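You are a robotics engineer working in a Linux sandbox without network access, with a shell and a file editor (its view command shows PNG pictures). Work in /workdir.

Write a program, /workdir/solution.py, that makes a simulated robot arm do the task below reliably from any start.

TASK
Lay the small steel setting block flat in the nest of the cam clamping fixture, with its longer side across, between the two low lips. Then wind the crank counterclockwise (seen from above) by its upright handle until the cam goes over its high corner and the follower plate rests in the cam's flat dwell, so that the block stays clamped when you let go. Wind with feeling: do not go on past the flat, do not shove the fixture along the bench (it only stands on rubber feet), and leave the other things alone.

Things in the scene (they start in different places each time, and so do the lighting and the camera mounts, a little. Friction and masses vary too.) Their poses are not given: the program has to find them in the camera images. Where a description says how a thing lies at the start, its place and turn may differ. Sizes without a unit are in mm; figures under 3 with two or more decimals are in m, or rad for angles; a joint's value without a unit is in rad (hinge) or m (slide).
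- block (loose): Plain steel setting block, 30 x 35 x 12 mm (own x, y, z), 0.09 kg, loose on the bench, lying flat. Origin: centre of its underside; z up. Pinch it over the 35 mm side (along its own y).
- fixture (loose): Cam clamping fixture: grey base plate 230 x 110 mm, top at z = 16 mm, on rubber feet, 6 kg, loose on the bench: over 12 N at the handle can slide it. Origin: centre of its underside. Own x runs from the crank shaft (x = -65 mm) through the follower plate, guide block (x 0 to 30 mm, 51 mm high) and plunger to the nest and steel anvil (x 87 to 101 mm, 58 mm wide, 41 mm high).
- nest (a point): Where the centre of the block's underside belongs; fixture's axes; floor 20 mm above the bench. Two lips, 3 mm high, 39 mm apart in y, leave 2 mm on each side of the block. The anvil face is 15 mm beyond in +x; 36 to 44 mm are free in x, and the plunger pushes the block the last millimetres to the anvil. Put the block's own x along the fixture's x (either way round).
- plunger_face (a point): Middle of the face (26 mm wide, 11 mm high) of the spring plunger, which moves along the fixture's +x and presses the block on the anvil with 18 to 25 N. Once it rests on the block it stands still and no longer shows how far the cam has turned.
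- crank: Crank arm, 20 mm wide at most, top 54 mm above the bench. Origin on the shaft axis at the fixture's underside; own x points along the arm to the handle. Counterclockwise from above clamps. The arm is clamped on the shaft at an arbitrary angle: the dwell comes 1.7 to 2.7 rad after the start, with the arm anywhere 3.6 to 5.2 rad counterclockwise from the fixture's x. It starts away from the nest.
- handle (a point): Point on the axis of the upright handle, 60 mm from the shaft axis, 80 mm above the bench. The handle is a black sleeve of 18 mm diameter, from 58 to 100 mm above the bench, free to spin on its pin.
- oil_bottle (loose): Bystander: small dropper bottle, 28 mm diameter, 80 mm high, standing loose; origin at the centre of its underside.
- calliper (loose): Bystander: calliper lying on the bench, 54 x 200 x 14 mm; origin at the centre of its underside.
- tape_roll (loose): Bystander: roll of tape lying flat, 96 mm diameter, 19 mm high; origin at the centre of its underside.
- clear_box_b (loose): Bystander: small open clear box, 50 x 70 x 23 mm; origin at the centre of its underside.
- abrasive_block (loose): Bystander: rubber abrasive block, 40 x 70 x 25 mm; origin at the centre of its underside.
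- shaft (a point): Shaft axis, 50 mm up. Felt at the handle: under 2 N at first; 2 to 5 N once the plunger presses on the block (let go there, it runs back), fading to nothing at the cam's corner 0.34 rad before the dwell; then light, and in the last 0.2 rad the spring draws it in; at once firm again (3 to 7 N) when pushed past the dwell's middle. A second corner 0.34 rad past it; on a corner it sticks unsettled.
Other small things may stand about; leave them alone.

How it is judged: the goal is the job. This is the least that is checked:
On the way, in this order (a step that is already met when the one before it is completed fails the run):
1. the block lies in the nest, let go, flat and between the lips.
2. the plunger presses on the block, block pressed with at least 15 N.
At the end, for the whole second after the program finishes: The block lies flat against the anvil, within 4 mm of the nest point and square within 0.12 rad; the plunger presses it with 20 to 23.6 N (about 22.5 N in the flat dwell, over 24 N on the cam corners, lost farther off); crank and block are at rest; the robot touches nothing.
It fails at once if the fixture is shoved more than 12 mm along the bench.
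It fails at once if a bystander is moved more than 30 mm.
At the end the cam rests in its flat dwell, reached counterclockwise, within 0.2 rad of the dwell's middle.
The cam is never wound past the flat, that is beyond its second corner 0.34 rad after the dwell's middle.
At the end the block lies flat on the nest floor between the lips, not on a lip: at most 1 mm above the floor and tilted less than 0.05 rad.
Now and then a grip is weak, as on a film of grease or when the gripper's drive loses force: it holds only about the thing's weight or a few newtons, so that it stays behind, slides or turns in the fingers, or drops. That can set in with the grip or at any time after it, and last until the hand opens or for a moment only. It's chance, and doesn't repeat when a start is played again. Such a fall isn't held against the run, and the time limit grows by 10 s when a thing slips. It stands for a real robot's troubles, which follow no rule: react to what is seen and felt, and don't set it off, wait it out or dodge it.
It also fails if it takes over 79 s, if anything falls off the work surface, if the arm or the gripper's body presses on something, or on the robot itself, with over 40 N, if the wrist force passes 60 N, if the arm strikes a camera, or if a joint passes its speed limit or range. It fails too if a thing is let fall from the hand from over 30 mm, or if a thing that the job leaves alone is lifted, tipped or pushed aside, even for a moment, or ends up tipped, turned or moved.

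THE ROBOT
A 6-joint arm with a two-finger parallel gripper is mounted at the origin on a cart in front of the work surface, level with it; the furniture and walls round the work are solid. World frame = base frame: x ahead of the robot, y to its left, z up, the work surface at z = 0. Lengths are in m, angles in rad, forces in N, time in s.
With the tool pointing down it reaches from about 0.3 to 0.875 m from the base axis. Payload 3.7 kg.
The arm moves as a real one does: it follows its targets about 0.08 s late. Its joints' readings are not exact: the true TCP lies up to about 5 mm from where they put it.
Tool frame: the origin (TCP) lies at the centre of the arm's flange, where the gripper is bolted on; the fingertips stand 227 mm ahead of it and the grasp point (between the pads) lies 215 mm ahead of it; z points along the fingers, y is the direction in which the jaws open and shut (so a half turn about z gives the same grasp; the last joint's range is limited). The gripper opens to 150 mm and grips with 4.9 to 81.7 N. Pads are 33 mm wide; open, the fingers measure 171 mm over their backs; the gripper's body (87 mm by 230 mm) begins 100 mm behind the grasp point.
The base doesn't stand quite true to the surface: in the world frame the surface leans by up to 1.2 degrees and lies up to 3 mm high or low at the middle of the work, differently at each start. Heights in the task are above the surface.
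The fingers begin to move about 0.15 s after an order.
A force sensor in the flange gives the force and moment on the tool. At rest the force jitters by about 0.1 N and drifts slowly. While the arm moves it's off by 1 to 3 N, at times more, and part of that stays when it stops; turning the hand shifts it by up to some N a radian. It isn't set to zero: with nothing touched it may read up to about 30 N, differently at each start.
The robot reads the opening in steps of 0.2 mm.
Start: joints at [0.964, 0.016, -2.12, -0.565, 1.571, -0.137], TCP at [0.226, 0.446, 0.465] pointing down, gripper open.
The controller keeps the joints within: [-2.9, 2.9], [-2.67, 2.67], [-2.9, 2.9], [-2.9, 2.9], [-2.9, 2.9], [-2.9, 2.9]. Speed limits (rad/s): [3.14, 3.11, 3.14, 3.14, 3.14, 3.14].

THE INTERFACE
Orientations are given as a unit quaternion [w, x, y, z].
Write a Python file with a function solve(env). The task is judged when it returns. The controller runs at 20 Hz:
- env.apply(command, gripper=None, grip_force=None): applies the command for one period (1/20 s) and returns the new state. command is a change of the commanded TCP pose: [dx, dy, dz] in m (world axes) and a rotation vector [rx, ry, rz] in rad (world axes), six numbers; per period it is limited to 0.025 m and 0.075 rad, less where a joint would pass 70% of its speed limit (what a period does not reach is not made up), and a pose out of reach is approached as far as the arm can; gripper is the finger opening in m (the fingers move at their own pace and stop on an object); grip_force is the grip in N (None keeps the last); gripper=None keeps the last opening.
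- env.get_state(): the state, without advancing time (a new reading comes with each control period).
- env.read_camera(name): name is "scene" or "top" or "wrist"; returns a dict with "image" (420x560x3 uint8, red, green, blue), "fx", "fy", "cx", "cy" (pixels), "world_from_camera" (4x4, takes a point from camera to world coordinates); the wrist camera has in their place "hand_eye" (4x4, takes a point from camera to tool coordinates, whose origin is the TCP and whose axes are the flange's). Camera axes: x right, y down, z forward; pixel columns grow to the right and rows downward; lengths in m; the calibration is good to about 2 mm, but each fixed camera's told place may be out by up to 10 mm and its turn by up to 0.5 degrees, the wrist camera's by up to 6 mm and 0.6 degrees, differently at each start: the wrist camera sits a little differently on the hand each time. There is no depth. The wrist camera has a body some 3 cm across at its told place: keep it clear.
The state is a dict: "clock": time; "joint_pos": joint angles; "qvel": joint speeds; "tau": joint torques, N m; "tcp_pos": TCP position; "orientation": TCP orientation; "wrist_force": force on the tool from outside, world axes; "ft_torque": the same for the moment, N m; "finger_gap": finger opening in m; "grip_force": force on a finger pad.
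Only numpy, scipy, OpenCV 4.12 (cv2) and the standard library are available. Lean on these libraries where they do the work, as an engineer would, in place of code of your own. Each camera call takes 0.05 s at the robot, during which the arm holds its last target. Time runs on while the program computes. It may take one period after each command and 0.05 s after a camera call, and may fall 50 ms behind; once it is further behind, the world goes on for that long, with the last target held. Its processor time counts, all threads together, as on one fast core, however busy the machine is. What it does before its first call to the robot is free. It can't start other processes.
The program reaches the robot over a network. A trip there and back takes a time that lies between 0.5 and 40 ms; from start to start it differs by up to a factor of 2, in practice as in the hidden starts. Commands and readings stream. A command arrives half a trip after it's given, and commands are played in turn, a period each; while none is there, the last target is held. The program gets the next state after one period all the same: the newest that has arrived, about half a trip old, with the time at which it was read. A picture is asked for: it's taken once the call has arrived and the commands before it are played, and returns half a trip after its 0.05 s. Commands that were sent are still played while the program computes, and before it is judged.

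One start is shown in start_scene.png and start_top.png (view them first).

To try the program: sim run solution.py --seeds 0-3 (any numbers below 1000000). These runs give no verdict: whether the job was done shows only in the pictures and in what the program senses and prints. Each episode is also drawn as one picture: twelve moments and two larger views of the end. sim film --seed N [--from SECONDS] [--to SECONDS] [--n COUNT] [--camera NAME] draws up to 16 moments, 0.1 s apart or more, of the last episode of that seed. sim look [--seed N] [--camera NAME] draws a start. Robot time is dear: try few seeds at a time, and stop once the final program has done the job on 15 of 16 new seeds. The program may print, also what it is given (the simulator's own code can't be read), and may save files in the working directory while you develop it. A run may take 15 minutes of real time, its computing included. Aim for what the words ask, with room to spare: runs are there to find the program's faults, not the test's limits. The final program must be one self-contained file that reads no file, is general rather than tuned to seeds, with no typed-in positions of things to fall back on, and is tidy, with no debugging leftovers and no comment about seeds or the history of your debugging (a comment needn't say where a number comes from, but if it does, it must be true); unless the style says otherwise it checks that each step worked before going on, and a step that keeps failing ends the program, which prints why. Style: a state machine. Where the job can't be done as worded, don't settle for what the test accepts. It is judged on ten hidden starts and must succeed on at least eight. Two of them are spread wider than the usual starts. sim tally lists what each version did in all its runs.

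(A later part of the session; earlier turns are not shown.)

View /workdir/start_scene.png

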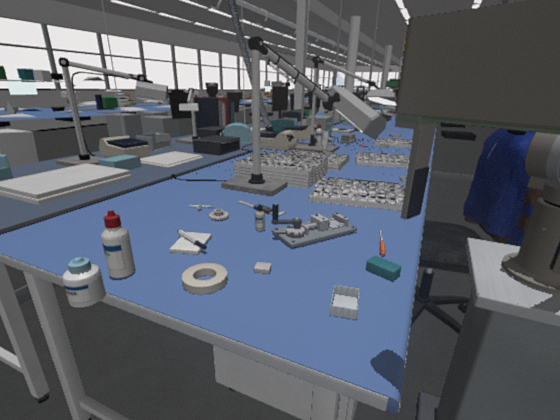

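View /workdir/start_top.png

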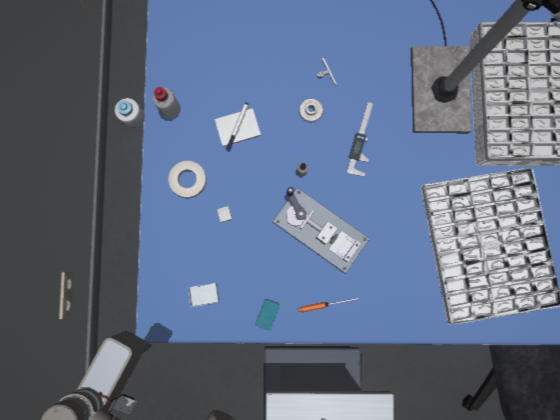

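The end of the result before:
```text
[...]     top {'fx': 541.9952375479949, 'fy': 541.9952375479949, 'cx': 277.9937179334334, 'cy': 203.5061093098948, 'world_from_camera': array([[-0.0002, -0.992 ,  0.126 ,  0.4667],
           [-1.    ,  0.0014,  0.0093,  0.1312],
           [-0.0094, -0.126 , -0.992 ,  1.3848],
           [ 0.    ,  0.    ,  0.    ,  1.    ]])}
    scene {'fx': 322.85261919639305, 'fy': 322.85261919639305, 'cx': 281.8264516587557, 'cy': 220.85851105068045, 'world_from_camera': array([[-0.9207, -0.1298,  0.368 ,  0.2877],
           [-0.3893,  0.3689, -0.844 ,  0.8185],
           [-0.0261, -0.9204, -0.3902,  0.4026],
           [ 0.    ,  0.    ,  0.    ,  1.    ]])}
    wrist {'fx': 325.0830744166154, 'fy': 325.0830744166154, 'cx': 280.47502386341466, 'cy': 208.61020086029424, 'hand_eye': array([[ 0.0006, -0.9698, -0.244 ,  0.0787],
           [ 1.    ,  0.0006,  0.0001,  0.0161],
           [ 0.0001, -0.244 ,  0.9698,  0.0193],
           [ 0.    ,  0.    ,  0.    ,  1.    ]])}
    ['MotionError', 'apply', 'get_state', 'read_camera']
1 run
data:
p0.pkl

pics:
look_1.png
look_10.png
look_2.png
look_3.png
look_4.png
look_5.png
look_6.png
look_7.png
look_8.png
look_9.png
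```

```bash
cd /workdir; cat > dev/p1.py <<'E'
import numpy as np, pickle, time, cv2
from scipy.spatial.transform import Rotation as R
np.set_printoptions(precision=4,suppress=True)
def rot(s):
    w,x,y,z=s['orientation']; return R.from_quat([x,y,z,w])
def down(yaw): return R.from_euler('z',yaw)*R.from_euler('x',np.pi)
def px(c,u,v,z):
    T=c['world_from_camera']; d=T[:3,:3]@np.array([(u-c['cx'])/c['fx'],(v-c['cy'])/c['fy'],1]); return T[:3,3]+d*(z-T[2,3])/d[2]
def solve(env):
    s=env.get_state(); st={'p':s['tcp_pos'].copy(),'R':rot(s)}; log=[]; shots=[]
    def move(p,yaw,g=None,v=0.3,w=1.2):
        p0=st['p'].copy(); R0=st['R']; rv=(down(yaw)*R0.inv()).as_rotvec()
        n=int(max(np.linalg.norm(p-p0)/v,np.linalg.norm(rv)/w,0.2)*1.5*20)+1
        for i in range(1,n+1):
            a=i/n; a=a*a*(3-2*a)
            pn=p0+(p-p0)*a; Rn=R.from_rotvec(rv*a)*R0
            log.append(env.apply(np.r_[pn-st['p'],(Rn*st['R'].inv()).as_rotvec()],gripper=g)); st['p']=pn; st['R']=Rn
        for i in range(10): log.append(env.apply(np.zeros(6)))
        print(log[-1]['clock'],log[-1]['tcp_pos']-p,(rot(log[-1])*st['R'].inv()).as_rotvec(),log[-1]['joint_pos'],log[-1]['wrist_force'])
    def shot():
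        c=env.read_camera('wrist'); c['state']=env.get_state(); shots.append(c)
    top=env.read_camera('top')
    F=px(top,372,247,0.016); B=px(top,185,219,0.012); print(F,B)
    move(np.r_[B[:2],0.33],0.9); shot()
    move(np.r_[B[:2],0.27],0.9,g=0.06); shot()
    move(np.r_[B[:2],0.40],0.9,g=0.15)
    move(np.r_[F[:2],0.40],0.9); shot()
    move(np.r_[F[:2],0.345],0.9); shot()
    for y in (-0.67,-2.24):
        move(np.r_[F[:2],0.345],y); shot()
    move(np.r_[F[:2],0.345],-2.24,g=0.035); move(np.r_[F[:2],0.345],-2.24);shot()
    move(np.r_[F[:2],0.345],-2.24,g=0.0); move(np.r_[F[:2],0.345],-2.24);shot()
    pickle.dump(dict(top=top,shots=shots,log=log),open('/workdir/data/p1.pkl','wb'))
E
sim run dev/p1.py --seeds 0; python3 -c "
import pickle,cv2,numpy as np
d=pickle.load(open('data/p1.pkl','rb'))
ims=[s['image'][...,::-1] for s in d['shots']]+[d['top']['image'][...,::-1]]
cv2.imwrite('m.png',np.vstack([np.hstack(ims[i*3:i*3+3]) for i in range(3)]))
"
```

View /workdir/m.png

```text
seed 0: ran (18.6 s)
  peaks (forces smoothed over 0.04 s; joint_speed as a share of its limit): {'wrist_N': 2.41, 'joint_speed': 0.37}
  printed:
    [ 0.5299 -0.0924  0.016 ] [0.6016 0.3812 0.012 ]
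    2.6083 [ 0.0002 -0.0002  0.0002] [ 0.0007 -0.0006 -0.0005] [ 0.4684  0.6649 -1.6521 -0.747   1.5712 -0.4312] [ 3.0147  4.3306 -7.8101]
    3.5167 [0.0002 0.0002 0.0016] [ 0.0017 -0.0023  0.0001] [ 0.4689  0.7687 -1.685  -0.8858  1.5713 -0.4312] [ 2.5467  3.9941 -7.2139]
    4.775 [0.0001 0.0002 0.0003] [ 0.001  -0.0008  0.0001] [ 0.4689  0.5617 -1.5794 -0.5714  1.5713 -0.4312] [ 2.8063  3.8621 -6.9478]
    7.675 [0.     0.0002 0.0008] [ 0.0011 -0.0015  0.0001] [-0.2995  0.2155 -2.1367 -0.7825  1.5723 -1.1995] [ 3.7651  4.5242 -7.5988]
    8.5833 [0.0002 0.0002 0.0014] [ 0.0006 -0.0028  0.0001] [-0.2995  0.3389 -2.2087 -0.9794  1.5723 -1.1996] [ 2.8441  4.2057 -7.0485]
    11.15 [0.0001 0.0001 0.0007] [-0.0012 -0.0014 -0.0001] [-0.2995  0.3401 -2.2095 -0.9804  1.5701  0.3706] [ 5.5793 -1.7359 -7.286 ]
    13.7083 [0.0001 0.0001 0.0002] [-0.001   0.0019 -0.0002] [-0.2995  0.34   -2.209  -0.9766  1.5693  1.9407] [-0.7317 -4.9577 -7.138 ]
    14.6167 [0.0001 0.0002 0.0006] [-0.0011  0.0011  0.    ] [-0.2992  0.3393 -2.2087 -0.9764  1.5694  1.9407] [-0.7574 -4.5521 -7.001 ]
    15.4667 [0.0001 0.0002 0.0006] [-0.0011  0.0011  0.    ] [-0.2992  0.3393 -2.2087 -0.9764  1.5694  1.9407] [-0.7597 -4.687  -7.1713]
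    16.3833 [0.0001 0.0002 0.0006] [-0.0011  0.0011  0.    ] [-0.2992  0.3393 -2.2087 -0.9764  1.5694  1.9407] [-0.8681 -4.5846 -6.9878]
    17.2333 [0.0001 0.0002 0.0006] [-0.0011  0.0011  0.    ] [-0.2992  0.3393 -2.2087 -0.9764  1.5694  1.9407] [-0.8684 -4.8067 -6.9116]
seed 0 drawn, picture: /workdir/pics/film_2_0.png
1 run
```

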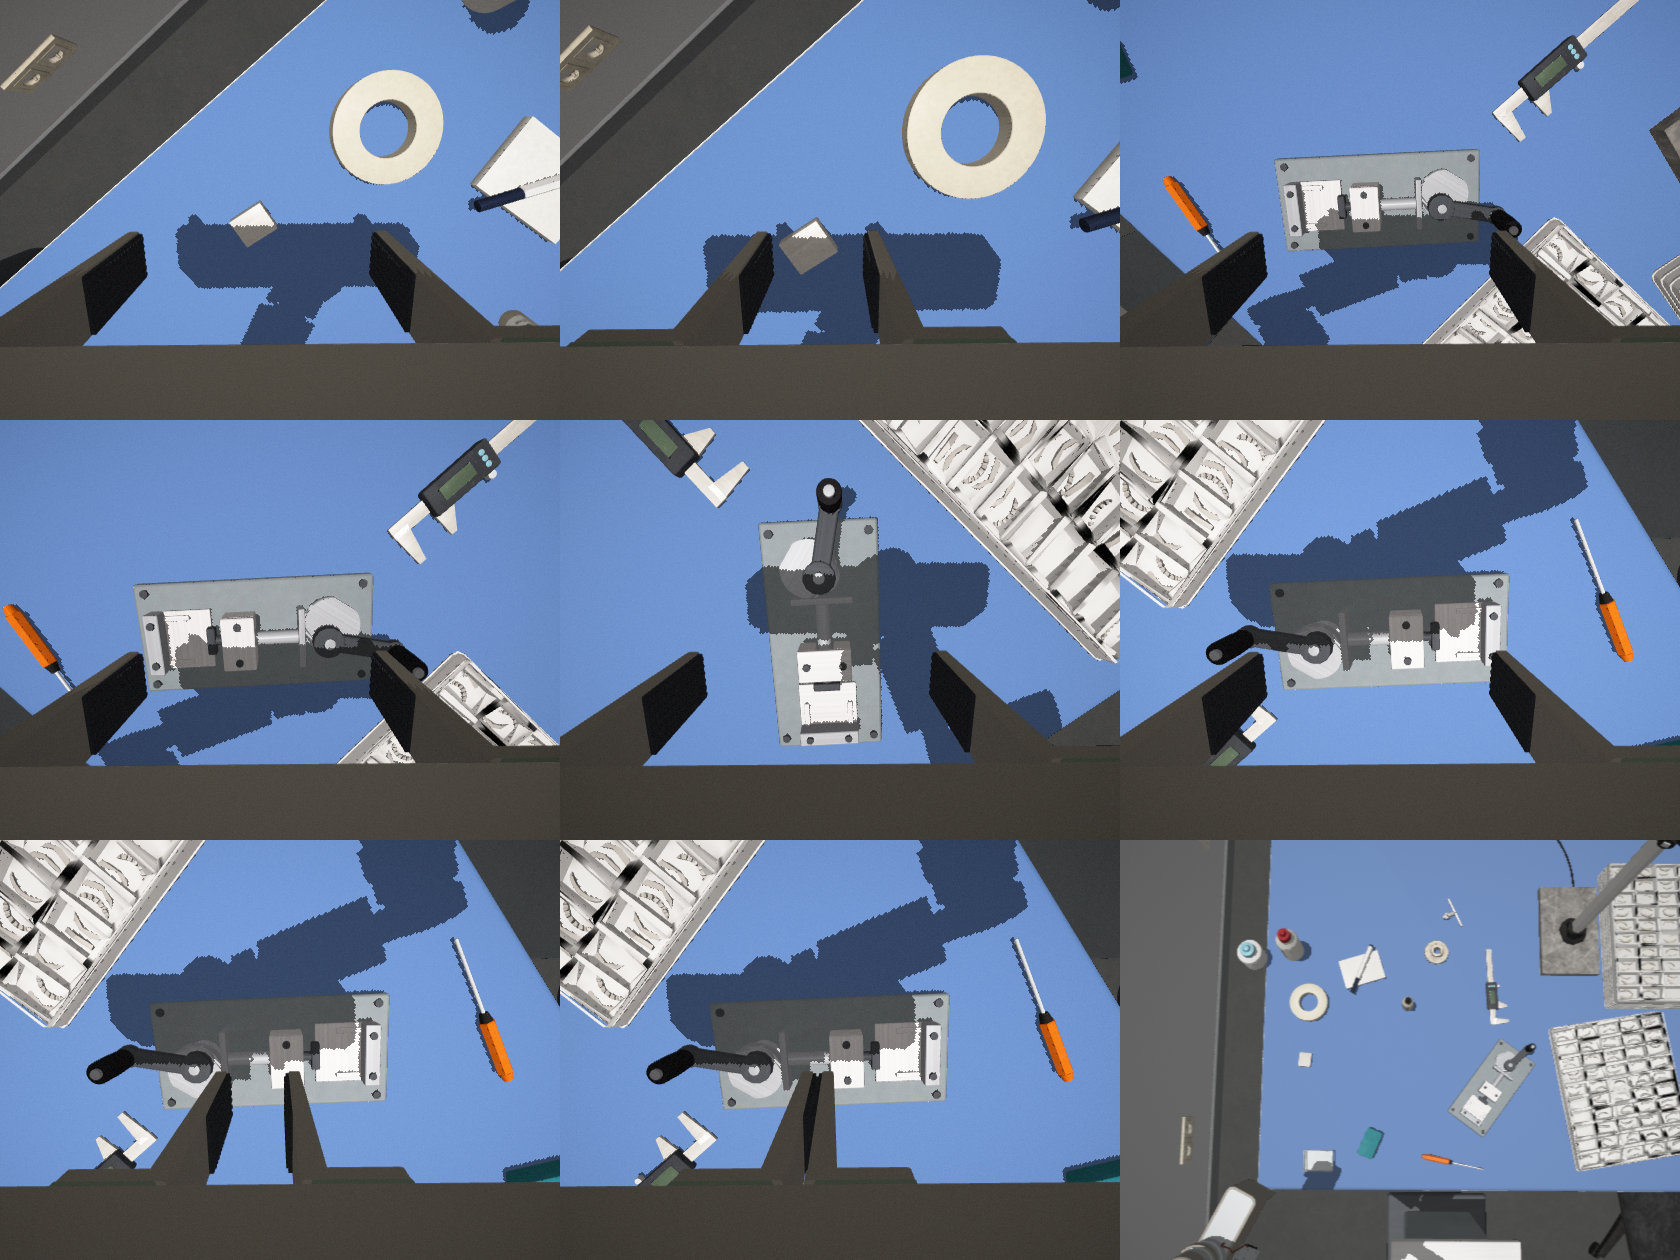

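```bash
cd /workdir; python3 -c "
import pickle,cv2,numpy as np
d=pickle.load(open('data/p1.pkl','rb'))
ims=[s['image'][...,::-1] for s in d['shots']]
z=lambda im,k:cv2.resize(im,None,fx=k,fy=k,interpolation=cv2.INTER_CUBIC)
cv2.imwrite('m.png',np.vstack([z(ims[3][140:285,120:440],5),z(ims[5][140:285,80:400],5)]))
cv2.imwrite('m2.png',np.hstack([z(ims[4][50:340,180:340],4),z(ims[1][130:420,130:380],4)]))
"
```

View /workdir/m.png

View /workdir/m2.png

View /workdir/pics/film_2_0.png

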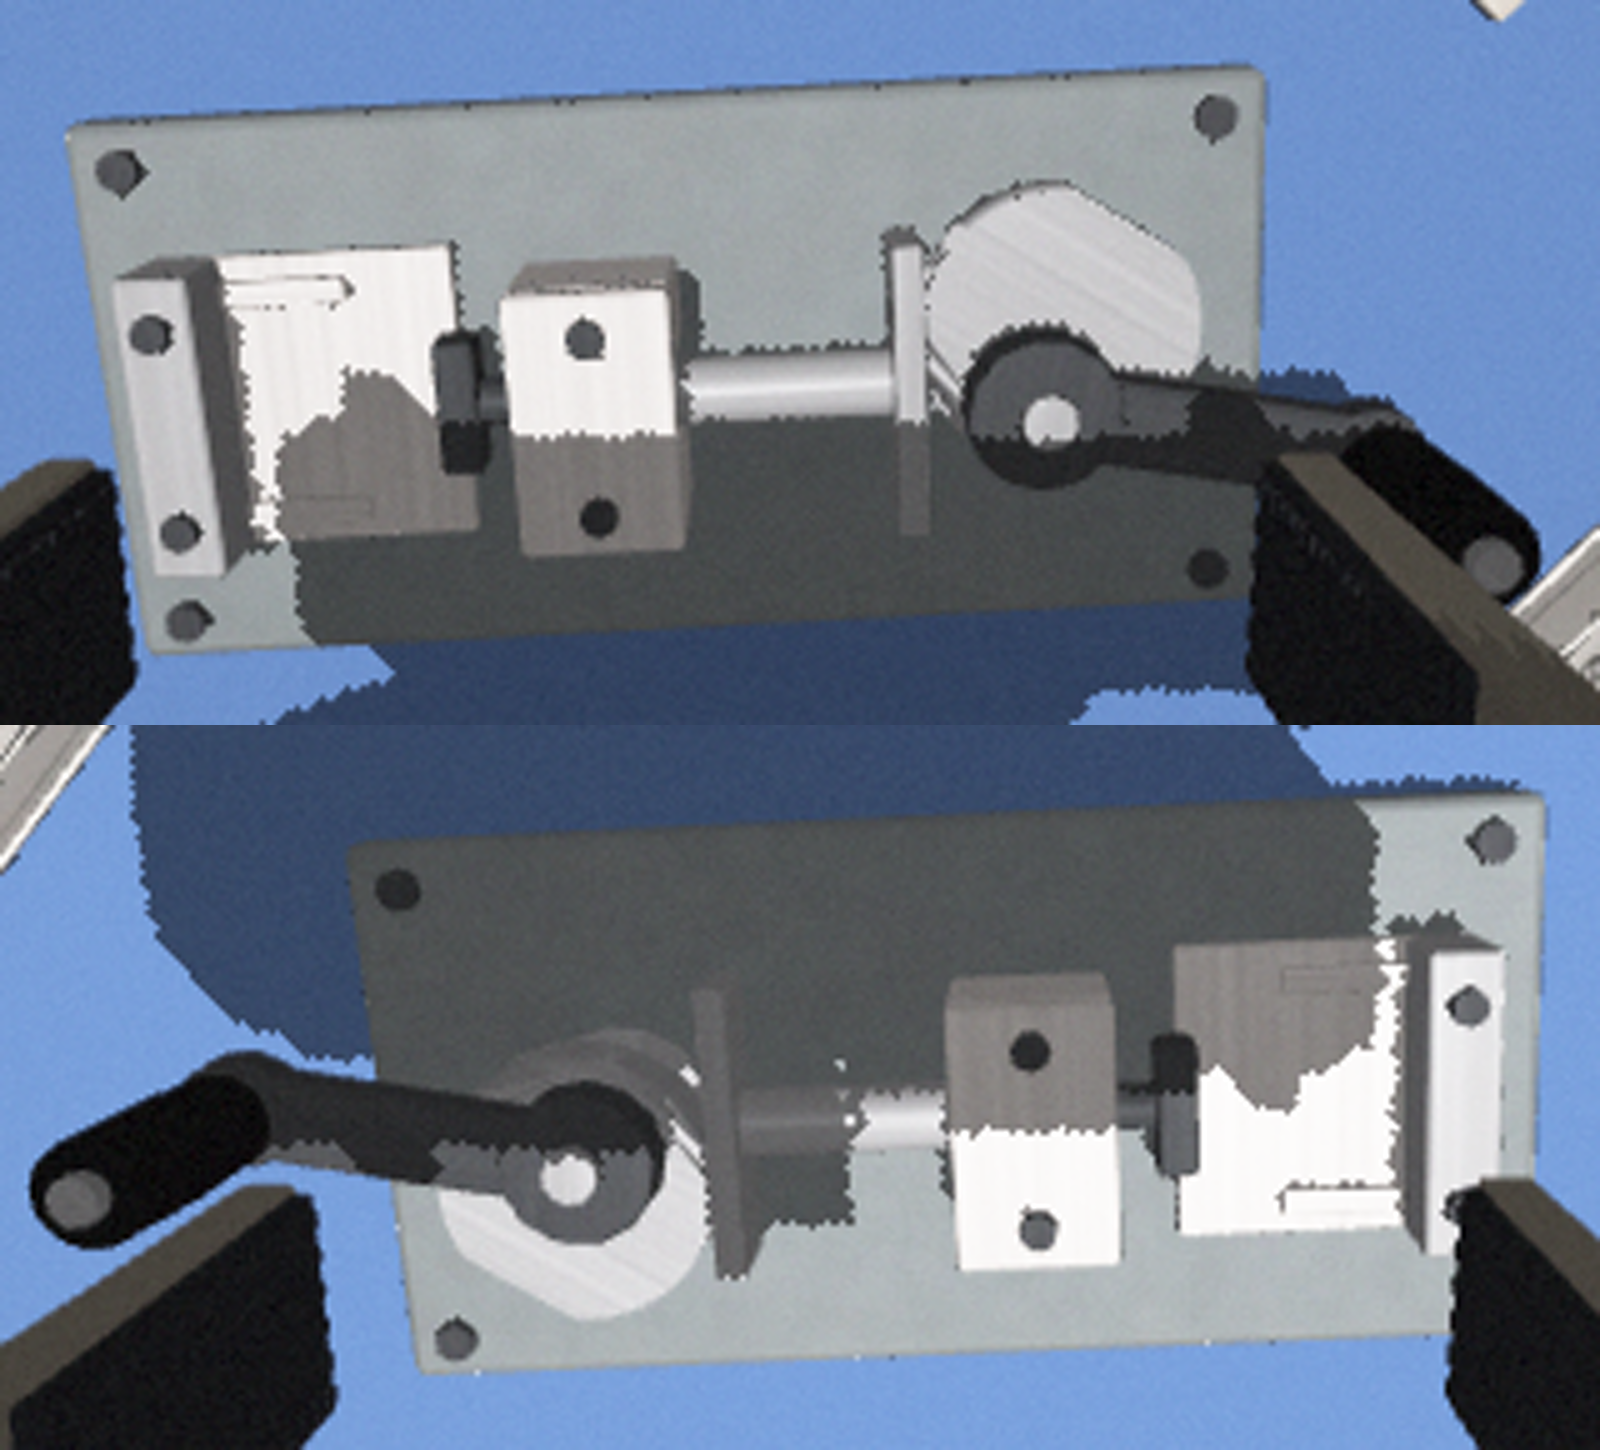

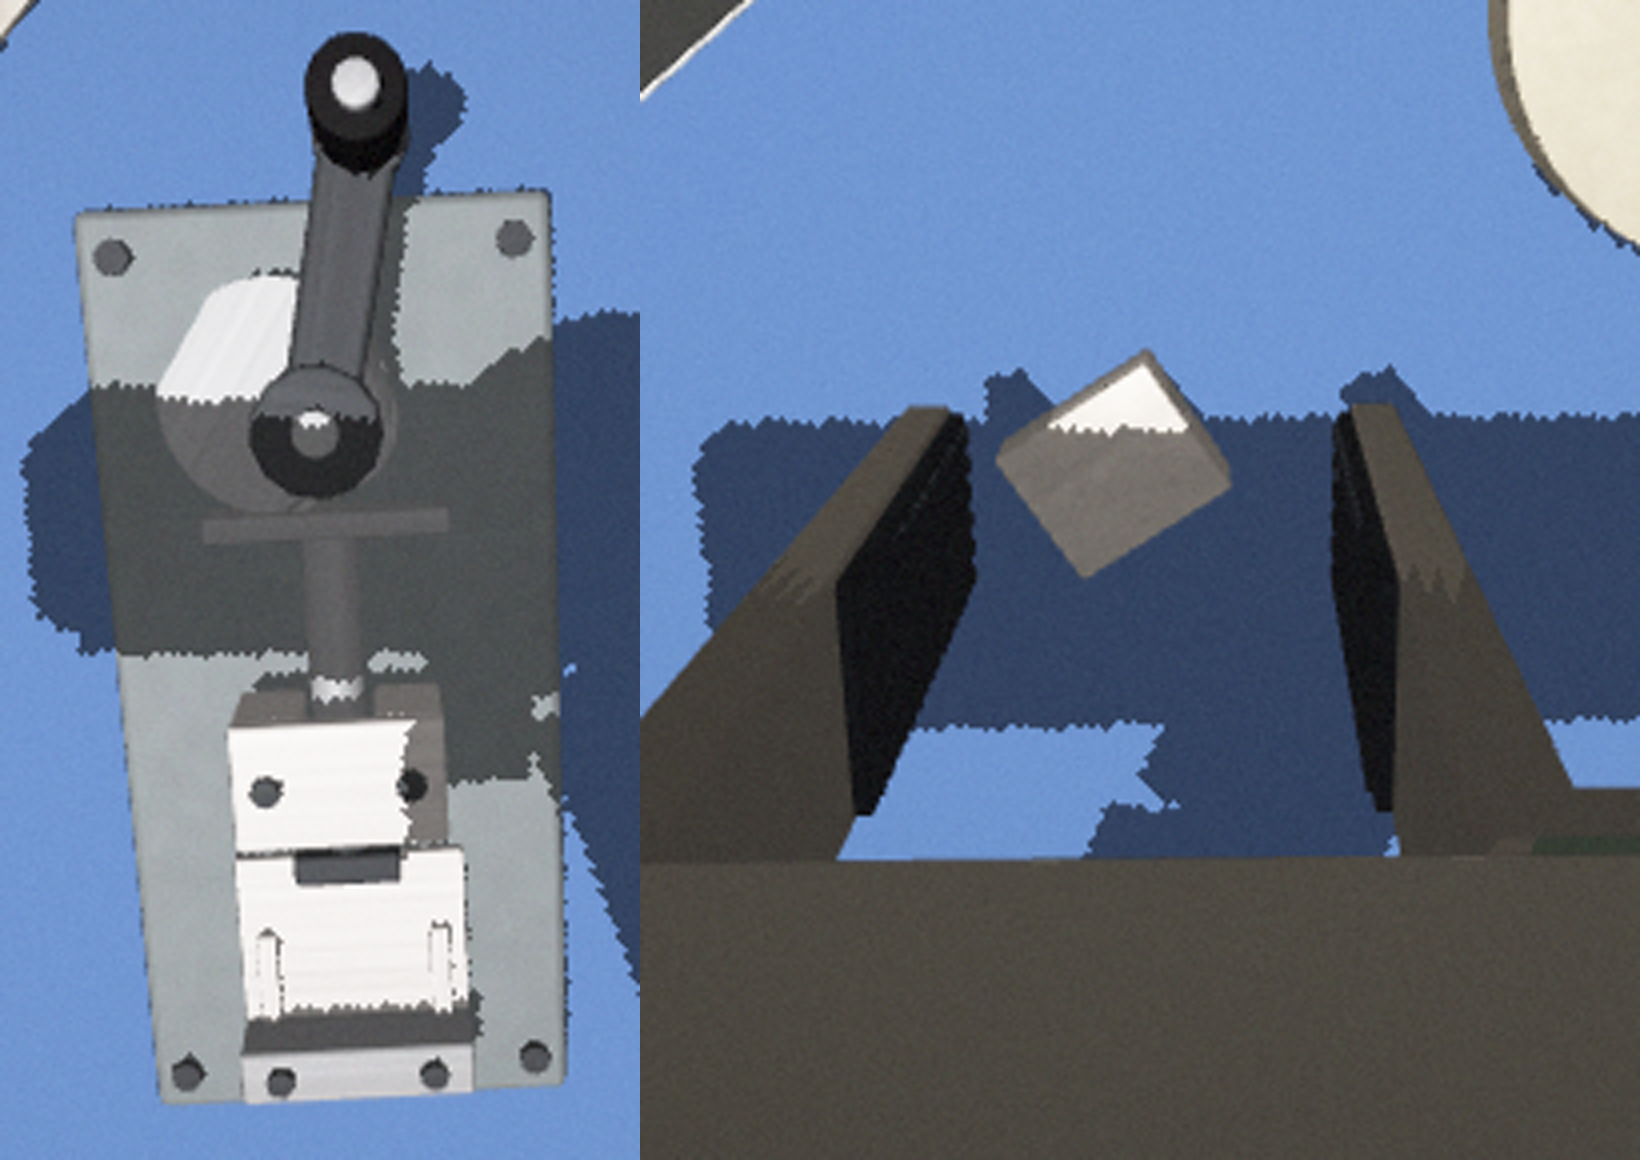

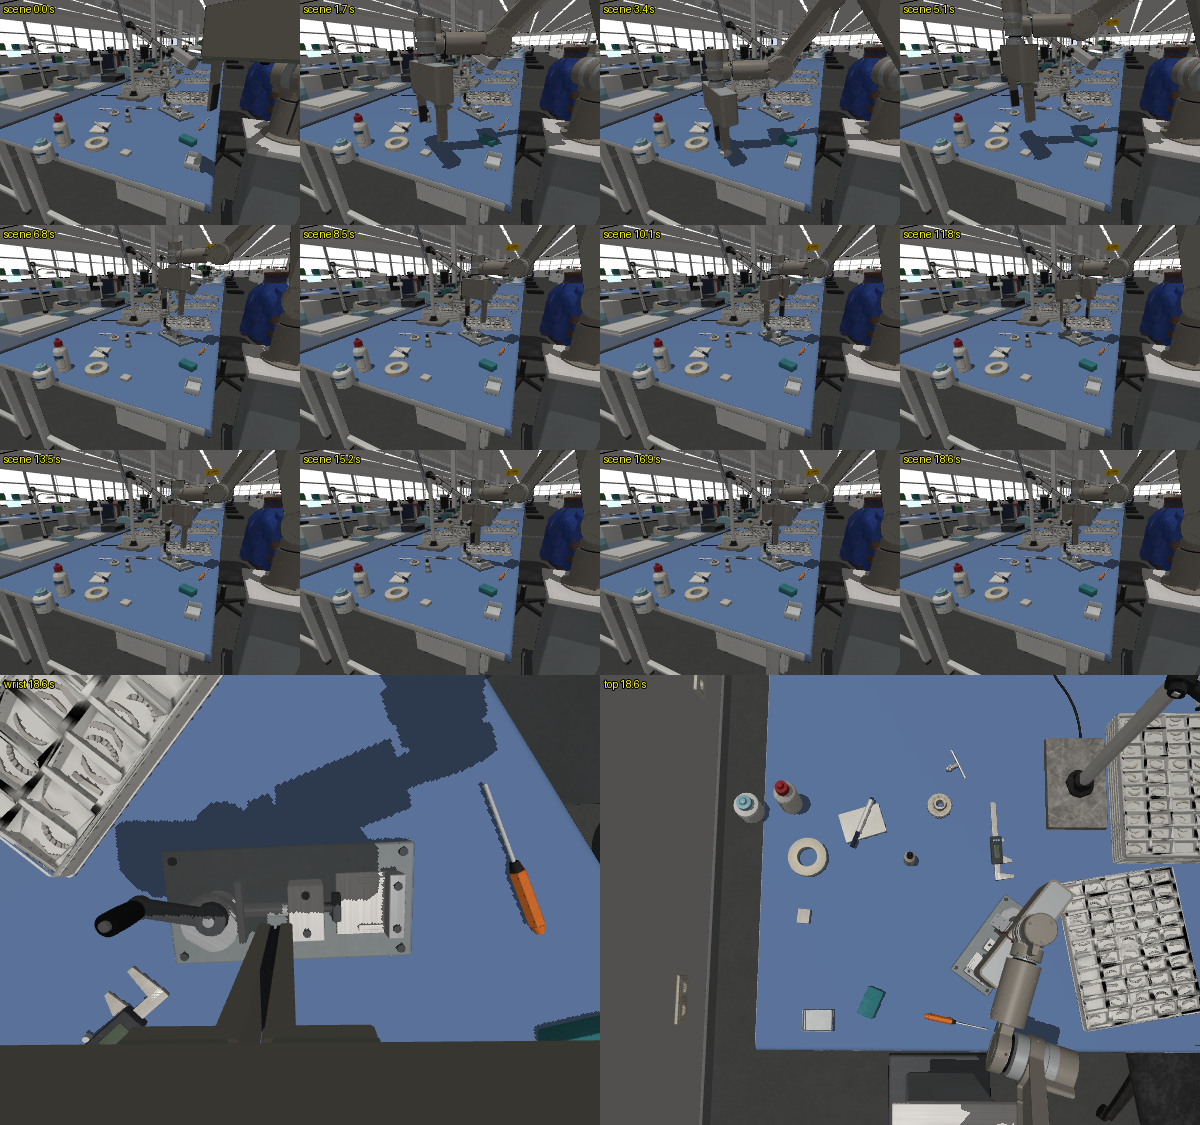

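```bash
cd /workdir; cat > dev/geo.py <<'E'
import pickle,cv2,numpy as np
from scipy.spatial.transform import Rotation as R
from scipy.optimize import least_squares
np.set_printoptions(precision=4,suppress=True,linewidth=150)
d=pickle.load(open('data/p1.pkl','rb')); S=d['shots']
def T(p,r): M=np.eye(4); M[:3,:3]=r.as_matrix(); M[:3,3]=p; return M
def tool(s): w,x,y,z=s['orientation']; return T(s['tcp_pos'],R.from_quat([x,y,z,w]))
def proj(c,C,P):
    q=(P-C[:3,3])@C[:3,:3]; return np.c_[c['fx']*q[:,0]/q[:,2]+c['cx'],c['fy']*q[:,1]/q[:,2]+c['cy']]
# hand-picked in view 3
uv=np.array([[120,173],[187,621],[1215,117],[1208,568]])/5+[120,140]-0.4
c=S[3]; C=tool(c['state'])@c['hand_eye']
def hit(c,C,uv,z):
    r=np.c_[(uv[:,0]-c['cx'])/c['fx'],(uv[:,1]-c['cy'])/c['fy'],np.ones(len(uv))]@C[:3,:3].T
    return C[:3,3]+r*((z-C[2,3])/r[:,2])[:,None]
P=hit(c,C,uv,0.017); print(P, np.linalg.norm(P[0]-P[1]),np.linalg.norm(P[0]-P[2]))
ctr=P.mean(0); ax=(P[0]+P[1]-P[2]-P[3]); th=np.arctan2(ax[1],ax[0]); print(ctr,th)
F=T(np.r_[ctr[:2],0],R.from_euler('z',th))
L=np.array([[105,45,17],[105,-45,17],[-105,45,17],[-105,-45,17],[15,17,52],[15,-17,52],[94,20,42],[94,-20,42],[-65,0,56],[-125,9,101]])*1e-3
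rad=np.array([4,4,4,4,3.5,3.5,3.5,3.5,4.5,4.5])*1e-3; pol=[1]*8+[-1,-1]
def patch(c,C,F,p,h,res):
    g=np.arange(-h,h+res/2,res); X,Y=np.meshgrid(g,g)
    Q=np.c_[X.ravel()+p[0],Y.ravel()+p[1],np.full(X.size,p[2])]@F[:3,:3].T+F[:3,3]
    m=proj(c,C,Q).reshape(*X.shape,2).astype('f4')
    return cv2.remap(c['image'],m,None,cv2.INTER_CUBIC),g
def ring(im,r,res):
    l=cv2.GaussianBlur(np.log(im.astype('f4').mean(2)+10),(0,0),0.0004/res)
    gy,gx=np.gradient(l,res*1e3); n=np.hypot(gx,gy)+0.1
    k=int(r/res*1.5); Y,X=np.mgrid[-k:k+1,-k:k+1]; rr=np.hypot(X,Y)+1e-6
    w=np.exp(-0.5*((rr*res-r)/0.0004)**2); w/=w.sum()
    return cv2.filter2D(gx/n,-1,w*X/rr)+cv2.filter2D(gy/n,-1,w*Y/rr)
obs=[];rows=[]
for vi in range(2,8):
    c=S[vi]; C=tool(c['state'])@c['hand_eye']; row=[]
    for j,p in enumerate(L):
        im,g=patch(c,C,F,p,0.018,0.00025)
        best=max(((pol[j]*ring(im,r,0.00025)).max(),r) for r in np.arange(0.003,0.0056,0.00025))
        s=pol[j]*ring(im,best[1],0.00025); y,x=np.unravel_index(s.argmax(),s.shape)
        cv2.circle(im,(int(x),int(y)),int(best[1]/0.00025),(255,0,0)); cv2.putText(im,'%.2f %.2f'%(best[0],best[1]*1e3),(2,12),0,0.45,(255,255,0)); row.append(im)
        if best[0]>0.45: obs.append((vi,j,proj(c,C,((p+[g[x],g[y],0])@F[:3,:3].T+F[:3,3])[None])[0]))
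    rows.append(np.hstack(row))
cv2.imwrite('m.png',np.vstack(rows)[...,::-1])
def unpack(x):
    H=T(x[:3],R.from_rotvec(x[3:6])); Fx=F@T(x[6:9],R.from_rotvec(x[9:12])); a=x[12:]
    LL=np.array([[a[0],a[1],.017],[a[0],-a[1],.017],[-a[0],a[1],.017],[-a[0],-a[1],.017],[a[2],a[3],a[4]],[a[2],-a[3],a[4]],[a[5],a[6],a[7]],[a[5],-a[6],a[7]],[a[8],0,a[9]],a[10:13]])
    return H,Fx,LL
def res(x):
    H,Fx,LL=unpack(x); W=LL@Fx[:3,:3].T+Fx[:3,3]
    return np.concatenate([proj(S[v],tool(S[v]['state'])@S[v]['hand_eye']@H,W[j:j+1])[0]-u for v,j,u in obs]+[x[:3]/0.02])
x0=np.r_[np.zeros(12),.105,.045,.015,.017,.052,.094,.02,.042,-.065,.056,-.125,.009,.101]
r=least_squares(res,x0,loss='soft_l1',f_scale=0.3,x_scale=1e-3); print(r.x[:12],r.x[12:]*1e3)
for (v,j,u),e in zip(obs,r.fun[:-3].reshape(-1,2)): print(v,j,e.round(2),end='; ')
pickle.dump(unpack(r.x),open('data/geo.pkl','wb'))
E
python3 dev/geo.py; python3 -c "import matplotlib; print(matplotlib.__version__)"
python3 -c "
import pickle,numpy as np
np.set_printoptions(precision=3,suppress=True,linewidth=170)
d=pickle.load(open('data/p1.pkl','rb'))
for s in d['log'][:250:3]: print('%.2f'%s['clock'],s['tcp_pos'],s['wrist_force'],s['ft_torque'],s['finger_gap'],s['qvel'])
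"
```

View /workdir/m.png

```text
[[ 0.4626  0.0065  0.017 ]
 [ 0.4086 -0.0685  0.017 ]
 [ 0.6331 -0.115   0.017 ]
 [ 0.5796 -0.1894  0.017 ]] 0.09245220980819235 0.20946218242930972
[ 0.521  -0.0916  0.017 ] 2.524305368272471
[ 0.0017 -0.0024 -0.0008  0.0024 -0.0042  0.0628 -0.0008 -0.0052  0.0008 -0.0056 -0.0067 -0.0689] [ 103.9646   45.8277   14.6415   16.3793   49.6729   93.5805   19.0111   40.3412  -65.3334   58.9811 -124.6309   12.3484  100.7439]
2 0 [-0.02 -0.14]; 2 1 [0.07 0.2 ]; 2 2 [-0.01  0.15]; 2 3 [-0.07  0.27]; 2 4 [ 0.24 -0.2 ]; 2 5 [0.24 0.13]; 2 6 [-0.07  0.19]; 2 7 [0.13 0.09]; 2 8 [-0.03  0.04]; 2 9 [ 0.08 -0.07]; 3 0 [-0.1 -0.3]; 3 1 [ 0.23 -0.06]; 3 2 [-0.17 -0.17]; 3 3 [-0.24  0.49]; 3 4 [-0.11 -0.1 ]; 3 5 [0.15 0.03]; 3 6 [-0.02  0.2 ]; 3 7 [-0.08  0.07]; 3 8 [-0.1  -0.15]; 3 9 [-0.25 -0.  ]; 4 0 [-0.25 -0.45]; 4 1 [ 0.34 -0.43]; 4 2 [0.01 0.05]; 4 3 [-0.26  0.12]; 4 4 [-0.15 -0.18]; 4 5 [-0.03  0.05]; 4 6 [0.05 0.07]; 4 7 [-0.04 -0.02]; 4 8 [-0.11 -0.31]; 4 9 [ 0.2  -0.08]; 5 0 [-0.08 -0.05]; 5 1 [ 2.39 17.32]; 5 2 [-0.21 -0.12]; 5 3 [ 0.15 -0.13]; 5 4 [ 0.27 -0.14]; 5 5 [0.03 0.05]; 5 6 [ 0.06 -0.04]; 5 7 [-0.67 -0.31]; 5 8 [0.26 0.05]; 5 9 [0.01 0.05]; 6 0 [-0.1  -0.05]; 6 1 [ 3.36 17.49]; 6 2 [-0.23 -0.13]; 6 3 [-0.11 -0.12]; 6 4 [-0.03 -0.13]; 6 5 [1.21 1.58]; 6 6 [ 0.04 -0.04]; 6 7 [ 0.12 -0.09]; 6 8 [-0.01  0.33]; 6 9 [-0.02  0.05]; 7 0 [-0.1  -0.05]; 7 1 [ 3.11 17.5 ]; 7 2 [-0.23 -0.13]; 7 3 [-0.11 -0.12]; 7 4 [-0.02  0.15]; 7 5 [0.01 0.05]; 7 6 [ 0.04 -0.04]; 7 7 [-0.15 -0.08]; 7 8 [-0.05  0.06]; 7 9 [-0.02  0.05]; 0.11 [0.226 0.446 0.465] [ 2.51   4.279 -6.887] [ 0.109 -0.129 -0.038] 0.149919 [-0.002  0.002  0.     0.001  0.001 -0.001]
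0.26 [0.229 0.445 0.465] [ 1.336  4.636 -6.904] [ 0.106 -0.041 -0.043] 0.149919 [-0.103  0.064 -0.    -0.084 -0.002 -0.078]
0.41 [0.243 0.443 0.46 ] [ 1.016  4.048 -6.479] [ 0.106 -0.049 -0.051] 0.149919 [-0.23   0.179  0.014 -0.156 -0.001 -0.157]
0.56 [0.267 0.439 0.451] [ 1.155  5.029 -7.533] [ 0.119 -0.082 -0.03 ] 0.149919 [-0.314  0.264  0.05  -0.214 -0.    -0.212]
0.71 [0.297 0.434 0.44 ] [ 0.826  4.093 -6.694] [ 0.1   -0.081 -0.034] 0.149919 [-0.361  0.342  0.102 -0.243 -0.001 -0.242]
0.86 [0.332 0.427 0.427] [ 2.691  2.77  -7.074] [ 0.068 -0.123 -0.046] 0.149919 [-0.387  0.416  0.174 -0.239  0.    -0.249]
1.01 [0.371 0.421 0.413] [ 2.713  4.58  -7.511] [ 0.091 -0.12  -0.033] 0.149919 [-0.382  0.466  0.258 -0.207 -0.    -0.237]
1.16 [0.412 0.413 0.398] [ 2.578  4.113 -6.774] [ 0.094 -0.126 -0.036] 0.149919 [-0.36   0.493  0.341 -0.154 -0.001 -0.212]
1.31 [0.453 0.406 0.383] [ 1.237  4.831 -7.485] [ 0.102 -0.111 -0.056] 0.149919 [-0.321  0.495  0.407 -0.087 -0.    -0.177]
1.46 [0.492 0.399 0.369] [ 3.18   3.709 -7.792] [ 0.076 -0.178 -0.057] 0.149919 [-0.277  0.468  0.443 -0.021  0.    -0.141]
1.61 [0.528 0.393 0.356] [ 3.231  4.937 -7.133] [ 0.074 -0.167 -0.051] 0.149919 [-0.226  0.421  0.448 -0.     0.001 -0.106]
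1.76 [0.559 0.388 0.345] [ 3.126  4.572 -8.267] [ 0.09  -0.162 -0.054] 0.149919 [-0.173  0.347  0.404  0.053  0.001 -0.074]
1.91 [0.583 0.384 0.337] [ 3.716  3.673 -7.468] [ 0.066 -0.165 -0.047] 0.149919 [-0.118  0.254  0.309  0.056 -0.001 -0.046]
2.06 [0.598 0.381 0.331] [ 3.504  4.045 -7.718] [ 0.047 -0.206 -0.046] 0.149919 [-0.052  0.122  0.164  0.042 -0.002 -0.02 ]
2.21 [0.602 0.381 0.33 ] [ 2.401  4.773 -7.691] [ 0.114 -0.147 -0.043] 0.149919 [ 0.001 -0.002  0.005  0.006  0.004 -0.003]
2.36 [0.602 0.381 0.33 ] [ 2.592  4.713 -7.828] [ 0.098 -0.119 -0.052] 0.149919 [ 0.001  0.001 -0.001  0.002  0.002 -0.001]
2.51 [0.602 0.381 0.33 ] [ 2.485  4.421 -7.817] [ 0.097 -0.13  -0.055] 0.149919 [-0.     0.    -0.001  0.001  0.001 -0.   ]
2.72 [0.602 0.381 0.33 ] [ 2.971  4.647 -7.736] [ 0.099 -0.15  -0.065] 0.149919 [ 0.003  0.001 -0.001 -0.001  0.001  0.   ]
2.87 [0.602 0.382 0.321] [ 3.217  3.531 -4.382] [ 0.084 -0.158 -0.034] 0.147087 [-0.002  0.342 -0.132 -0.498  0.001  0.002]
3.02 [0.602 0.381 0.282] [ 2.774  2.668 -8.02 ] [ 0.082 -0.152 -0.054] 0.123723 [ 0.001  0.381 -0.102 -0.367 -0.    -0.001]
3.17 [0.601 0.381 0.268] [ 3.054  3.845 -7.786] [ 0.057 -0.17  -0.05 ] 0.097173 [ 0.001 -0.013  0.007 -0.047 -0.001 -0.001]
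3.32 [0.602 0.381 0.271] [ 3.011  3.761 -6.979] [ 0.078 -0.127 -0.064] 0.07062299999999999 [-0.002 -0.014  0.005 -0.001 -0.     0.   ]
3.47 [0.602 0.381 0.272] [ 2.562  4.125 -7.357] [ 0.092 -0.128 -0.044] 0.060534 [ 0.002  0.002 -0.001 -0.    -0.001  0.   ]
3.67 [0.602 0.381 0.272] [ 2.795  4.436 -7.668] [ 0.114 -0.156 -0.059] 0.060003 [ 0.001 -0.038  0.001  0.065 -0.002 -0.001]
3.83 [0.601 0.381 0.286] [ 3.601  3.892 -8.891] [ 0.085 -0.164 -0.039] 0.069561 [ 0.001 -0.355  0.095  0.445 -0.001 -0.   ]
3.98 [0.602 0.381 0.325] [ 3.115  3.925 -7.901] [ 0.086 -0.156 -0.06 ] 0.095049 [-0.001 -0.47   0.209  0.643 -0.003  0.   ]
4.12 [0.602 0.381 0.367] [ 3.39   2.728 -7.065] [ 0.059 -0.157 -0.059] 0.121599 [ 0.001 -0.377  0.26   0.607  0.    -0.   ]
4.28 [0.602 0.381 0.398] [ 3.31   4.102 -5.795] [ 0.075 -0.114 -0.05 ] 0.146202 [ 0.001 -0.167  0.153  0.291 -0.001 -0.   ]
4.42 [0.602 0.381 0.403] [ 2.619  4.216 -7.538] [ 0.066 -0.113 -0.051] 0.149919 [ 0.     0.013 -0.007  0.027 -0.001 -0.   ]
4.58 [0.602 0.381 0.401] [ 3.136  4.061 -7.353] [ 0.078 -0.138 -0.031] 0.149919 [-0.001  0.009 -0.003  0.001 -0.002  0.001]
4.72 [0.602 0.381 0.4  ] [ 3.065  4.075 -7.055] [ 0.094 -0.137 -0.056] 0.149919 [-0.     0.    -0.     0.001  0.001 -0.   ]
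4.88 [0.602 0.381 0.4  ] [ 3.07   3.96  -6.795] [ 0.094 -0.168 -0.065] 0.149919 [ 0.001 -0.    -0.021 -0.    -0.002 -0.011]
5.03 [0.6   0.376 0.398] [ 3.047  4.901 -7.447] [ 0.141 -0.142 -0.045] 0.149919 [-0.09  -0.103 -0.187 -0.094 -0.003 -0.091]
5.17 [0.598 0.359 0.399] [ 2.446  3.678 -7.14 ] [ 0.144 -0.123 -0.042] 0.149919 [-0.172 -0.188 -0.314 -0.138  0.    -0.163]
5.33 [0.594 0.335 0.4  ] [ 2.824  5.08  -8.536] [ 0.122 -0.148 -0.055] 0.149919 [-0.234 -0.231 -0.402 -0.169 -0.    -0.233]
5.47 [0.59  0.304 0.4  ] [ 3.081  4.748 -7.148] [ 0.129 -0.155 -0.052] 0.149919 [-0.299 -0.263 -0.45  -0.185 -0.001 -0.298]
5.62 [0.584 0.267 0.4  ] [ 2.987  4.947 -7.661] [ 0.126 -0.181 -0.053] 0.149919 [-0.361 -0.278 -0.463 -0.184  0.002 -0.36 ]
5.78 [0.578 0.227 0.4  ] [ 3.109  3.903 -7.184] [ 0.122 -0.154 -0.053] 0.149919 [-0.419 -0.278 -0.449 -0.17  -0.003 -0.418]
5.92 [0.572 0.184 0.4  ] [ 3.903  4.504 -6.32 ] [ 0.1   -0.137 -0.049] 0.149919 [-0.467 -0.259 -0.402 -0.144  0.002 -0.462]
6.08 [0.565 0.14  0.4  ] [ 3.034  5.347 -7.227] [ 0.108 -0.154 -0.041] 0.149919 [-0.499 -0.227 -0.342 -0.114 -0.001 -0.495]
6.22 [0.558 0.096 0.4  ] [ 2.158  3.001 -7.267] [ 0.072 -0.105 -0.032] 0.149919 [-0.512 -0.185 -0.273 -0.084  0.001 -0.509]
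6.38 [0.552 0.053 0.4  ] [ 3.87   4.176 -7.486] [ 0.08  -0.153 -0.049] 0.149919 [-0.501 -0.137 -0.197 -0.058 -0.    -0.499]
6.53 [0.546 0.014 0.4  ] [ 2.676  3.013 -7.691] [ 0.069 -0.162 -0.035] 0.149919 [-0.469 -0.091 -0.127 -0.037  0.001 -0.466]
6.67 [ 0.54  -0.022  0.4  ] [ 2.938  4.21  -6.946] [ 0.094 -0.127 -0.053] 0.149919 [-0.412 -0.049 -0.07  -0.018 -0.    -0.409]
6.83 [ 0.536 -0.051  0.4  ] [ 3.982  3.88  -7.208] [ 0.057 -0.15  -0.061] 0.149919 [-0.334 -0.02  -0.027 -0.006 -0.    -0.33 ]
6.97 [ 0.532 -0.074  0.4  ] [ 2.924  4.187 -6.794] [ 0.06  -0.122 -0.038] 0.149919 [-0.23  -0.001  0.002 -0.003  0.003 -0.231]
7.12 [ 0.53  -0.088  0.4  ] [ 2.684  4.291 -6.34 ] [ 0.067 -0.139 -0.036] 0.149919 [-0.115 -0.001  0.002 -0.     0.    -0.117]
7.28 [ 0.53  -0.092  0.401] [ 3.682  4.528 -7.756] [ 0.094 -0.161 -0.052] 0.149919 [-0.002  0.001  0.003  0.001  0.001 -0.01 ]
7.42 [ 0.53  -0.092  0.401] [ 3.43   4.406 -7.851] [ 0.102 -0.155 -0.031] 0.149919 [-0.001 -0.001  0.003  0.001 -0.001 -0.001]
7.58 [ 0.53  -0.092  0.401] [ 3.782  4.488 -7.637] [ 0.094 -0.168 -0.057] 0.149919 [-0.002  0.003 -0.001  0.002 -0.001  0.   ]
7.78 [ 0.53  -0.092  0.401] [ 3.594  4.972 -8.183] [ 0.131 -0.123 -0.061] 0.149919 [ 0.001  0.015 -0.    -0.042  0.001 -0.001]
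7.93 [ 0.531 -0.092  0.391] [ 3.52   5.197 -4.85 ] [ 0.078 -0.18  -0.039] 0.149919 [-0.001  0.401 -0.27  -0.689 -0.001  0.001]
8.08 [ 0.53  -0.092  0.355] [ 3.414  4.827 -8.255] [ 0.109 -0.151 -0.054] 0.149919 [-0.001  0.442 -0.223 -0.545  0.001  0.   ]
8.23 [ 0.53  -0.092  0.343] [ 2.828  3.778 -6.45 ] [ 0.087 -0.14  -0.047] 0.149919 [-0.    -0.013  0.005 -0.048  0.001 -0.002]
8.38 [ 0.53  -0.092  0.346] [ 2.592  3.932 -6.622] [ 0.089 -0.144 -0.062] 0.149919 [ 0.001 -0.017  0.004  0.001  0.     0.001]
8.53 [ 0.53  -0.092  0.346] [ 2.816  4.094 -6.94 ] [ 0.089 -0.136 -0.037] 0.149919 [-0.001 -0.    -0.001  0.    -0.001 -0.001]
8.75 [ 0.53  -0.092  0.346] [ 2.881  4.046 -7.229] [ 0.1   -0.13  -0.013] 0.149919 [ 0.     0.    -0.002 -0.001 -0.001  0.06 ]
8.90 [ 0.53  -0.092  0.346] [ 2.913  3.841 -7.538] [ 0.1   -0.133 -0.042] 0.149919 [-0.001  0.    -0.    -0.001  0.002  0.356]
9.05 [ 0.53  -0.092  0.346] [ 2.633  3.189 -7.642] [ 0.058 -0.145 -0.021] 0.149919 [ 0.    -0.001 -0.001 -0.001 -0.001  0.62 ]
9.20 [ 0.53  -0.092  0.346] [ 4.072  3.016 -7.21 ] [ 0.064 -0.171 -0.029] 0.149919 [-0.    -0.     0.001 -0.002  0.     0.835]
9.35 [ 0.53  -0.092  0.347] [ 5.391  3.331 -7.778] [ 0.055 -0.198 -0.067] 0.149919 [ 0.     0.    -0.002 -0.003  0.     0.998]
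9.50 [ 0.53  -0.092  0.347] [ 4.875  2.933 -7.74 ] [ 0.047 -0.186 -0.053] 0.149919 [-0.001 -0.002 -0.    -0.001 -0.003  1.107]
9.65 [ 0.53  -0.092  0.347] [ 5.483  0.914 -6.921] [-0.015 -0.17  -0.045] 0.149919 [ 0.001  0.001 -0.001 -0.    -0.     1.163]
9.80 [ 0.53  -0.092  0.347] [ 5.917  1.485 -6.951] [-0.037 -0.175 -0.046] 0.149919 [ 0.002  0.     0.001 -0.    -0.002  1.166]
9.95 [ 0.53  -0.092  0.347] [ 5.659  0.512 -7.394] [-0.06  -0.173 -0.048] 0.149919 [-0.     0.001 -0.    -0.003 -0.002  1.117]
10.10 [ 0.53  -0.092  0.347] [ 6.48   0.2   -6.472] [-0.048 -0.172 -0.053] 0.149919 [ 0.002 -0.001 -0.002  0.    -0.001  1.015]
10.25 [ 0.53  -0.092  0.347] [ 5.234 -0.725 -7.122] [-0.093 -0.165 -0.042] 0.149919 [-0.     0.001  0.003 -0.    -0.002  0.861]
10.40 [ 0.53  -0.092  0.347] [ 5.599 -0.667 -7.181] [-0.087 -0.159 -0.048] 0.149919 [ 0.001 -0.002 -0.     0.002 -0.001  0.653]
10.55 [ 0.53  -0.092  0.347] [ 5.585 -1.46  -7.01 ] [-0.106 -0.114 -0.039] 0.149919 [-0.001 -0.    -0.001  0.002  0.001  0.391]
10.70 [ 0.53  -0.092  0.347] [ 6.207 -1.866 -6.84 ] [-0.11  -0.152 -0.057] 0.149919 [-0.     0.     0.    -0.002 -0.002  0.087]
10.85 [ 0.53  -0.092  0.346] [ 5.532 -1.75  -6.783] [-0.116 -0.153 -0.041] 0.149919 [-0.001  0.005 -0.002 -0.001 -0.     0.006]
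11.00 [ 0.53  -0.092  0.346] [ 5.92  -1.608 -7.212] [-0.111 -0.14  -0.037] 0.149919 [-0.001  0.001 -0.001 -0.    -0.    -0.001]
11.15 [ 0.53  -0.092  0.346] [ 5.579 -1.736 -7.286] [-0.113 -0.139 -0.053] 0.149919 [ 0.001  0.001  0.    -0.    -0.001 -0.   ]
11.36 [ 0.53  -0.092  0.346] [ 5.094 -1.777 -7.322] [-0.107 -0.11  -0.03 ] 0.149919 [ 0.     0.    -0.     0.001 -0.001  0.161]
11.51 [ 0.53  -0.092  0.346] [ 5.535 -1.893 -7.85 ] [-0.122 -0.129 -0.054] 0.149919 [ 0.    -0.    -0.     0.002 -0.     0.449]
11.66 [ 0.53  -0.092  0.346] [ 5.429 -2.697 -6.654] [-0.103 -0.135 -0.043] 0.149919 [ 0.001  0.001  0.001  0.001 -0.002  0.698]
11.81 [ 0.53  -0.092  0.346] [ 5.025 -2.965 -7.289] [-0.128 -0.117 -0.039] 0.149919 [ 0.002 -0.    -0.001 -0.001 -0.001  0.896]
11.96 [ 0.53  -0.092  0.346] [ 5.536 -3.454 -7.694] [-0.133 -0.111 -0.026] 0.149919 [ 0.    -0.001 -0.     0.    -0.     1.04 ]
12.11 [ 0.53  -0.092  0.346] [ 4.368 -3.746 -6.61 ] [-0.138 -0.088 -0.022] 0.149919 [ 0.002 -0.003  0.002 -0.001 -0.     1.133]
12.26 [ 0.53  -0.092  0.346] [ 2.776 -3.133 -7.199] [-0.144 -0.019 -0.018] 0.149919 [-0.001  0.001  0.001 -0.     0.     1.17 ]
12.41 [ 0.53  -0.092  0.346] [ 1.955 -4.088 -7.983] [-0.134  0.002 -0.027] 0.149919 [ 0.001  0.001 -0.001  0.003  0.001  1.158]
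12.56 [ 0.53  -0.092  0.345] [ 1.701 -3.774 -7.236] [-0.142  0.007 -0.032] 0.149919 [-0.003 -0.    -0.001  0.003 -0.     1.09 ]
12.71 [ 0.53  -0.092  0.345] [ 1.322 -4.891 -6.79 ] [-0.125  0.023 -0.041] 0.149919 [ 0.001  0.001 -0.     0.003 -0.001  0.969]
12.86 [ 0.53  -0.092  0.345] [ 0.362 -5.022 -7.15 ] [-0.132  0.033 -0.028] 0.149919 [-0.    -0.    -0.001  0.003  0.002  0.798]
Traceback (most recent call last):
  File "<string>", line 1, in <module>
    import matplotlib; print(matplotlib.__version__)
    ^^^^^^^^^^^^^^^^^
ModuleNotFoundError: No module named 'matplotlib'
```

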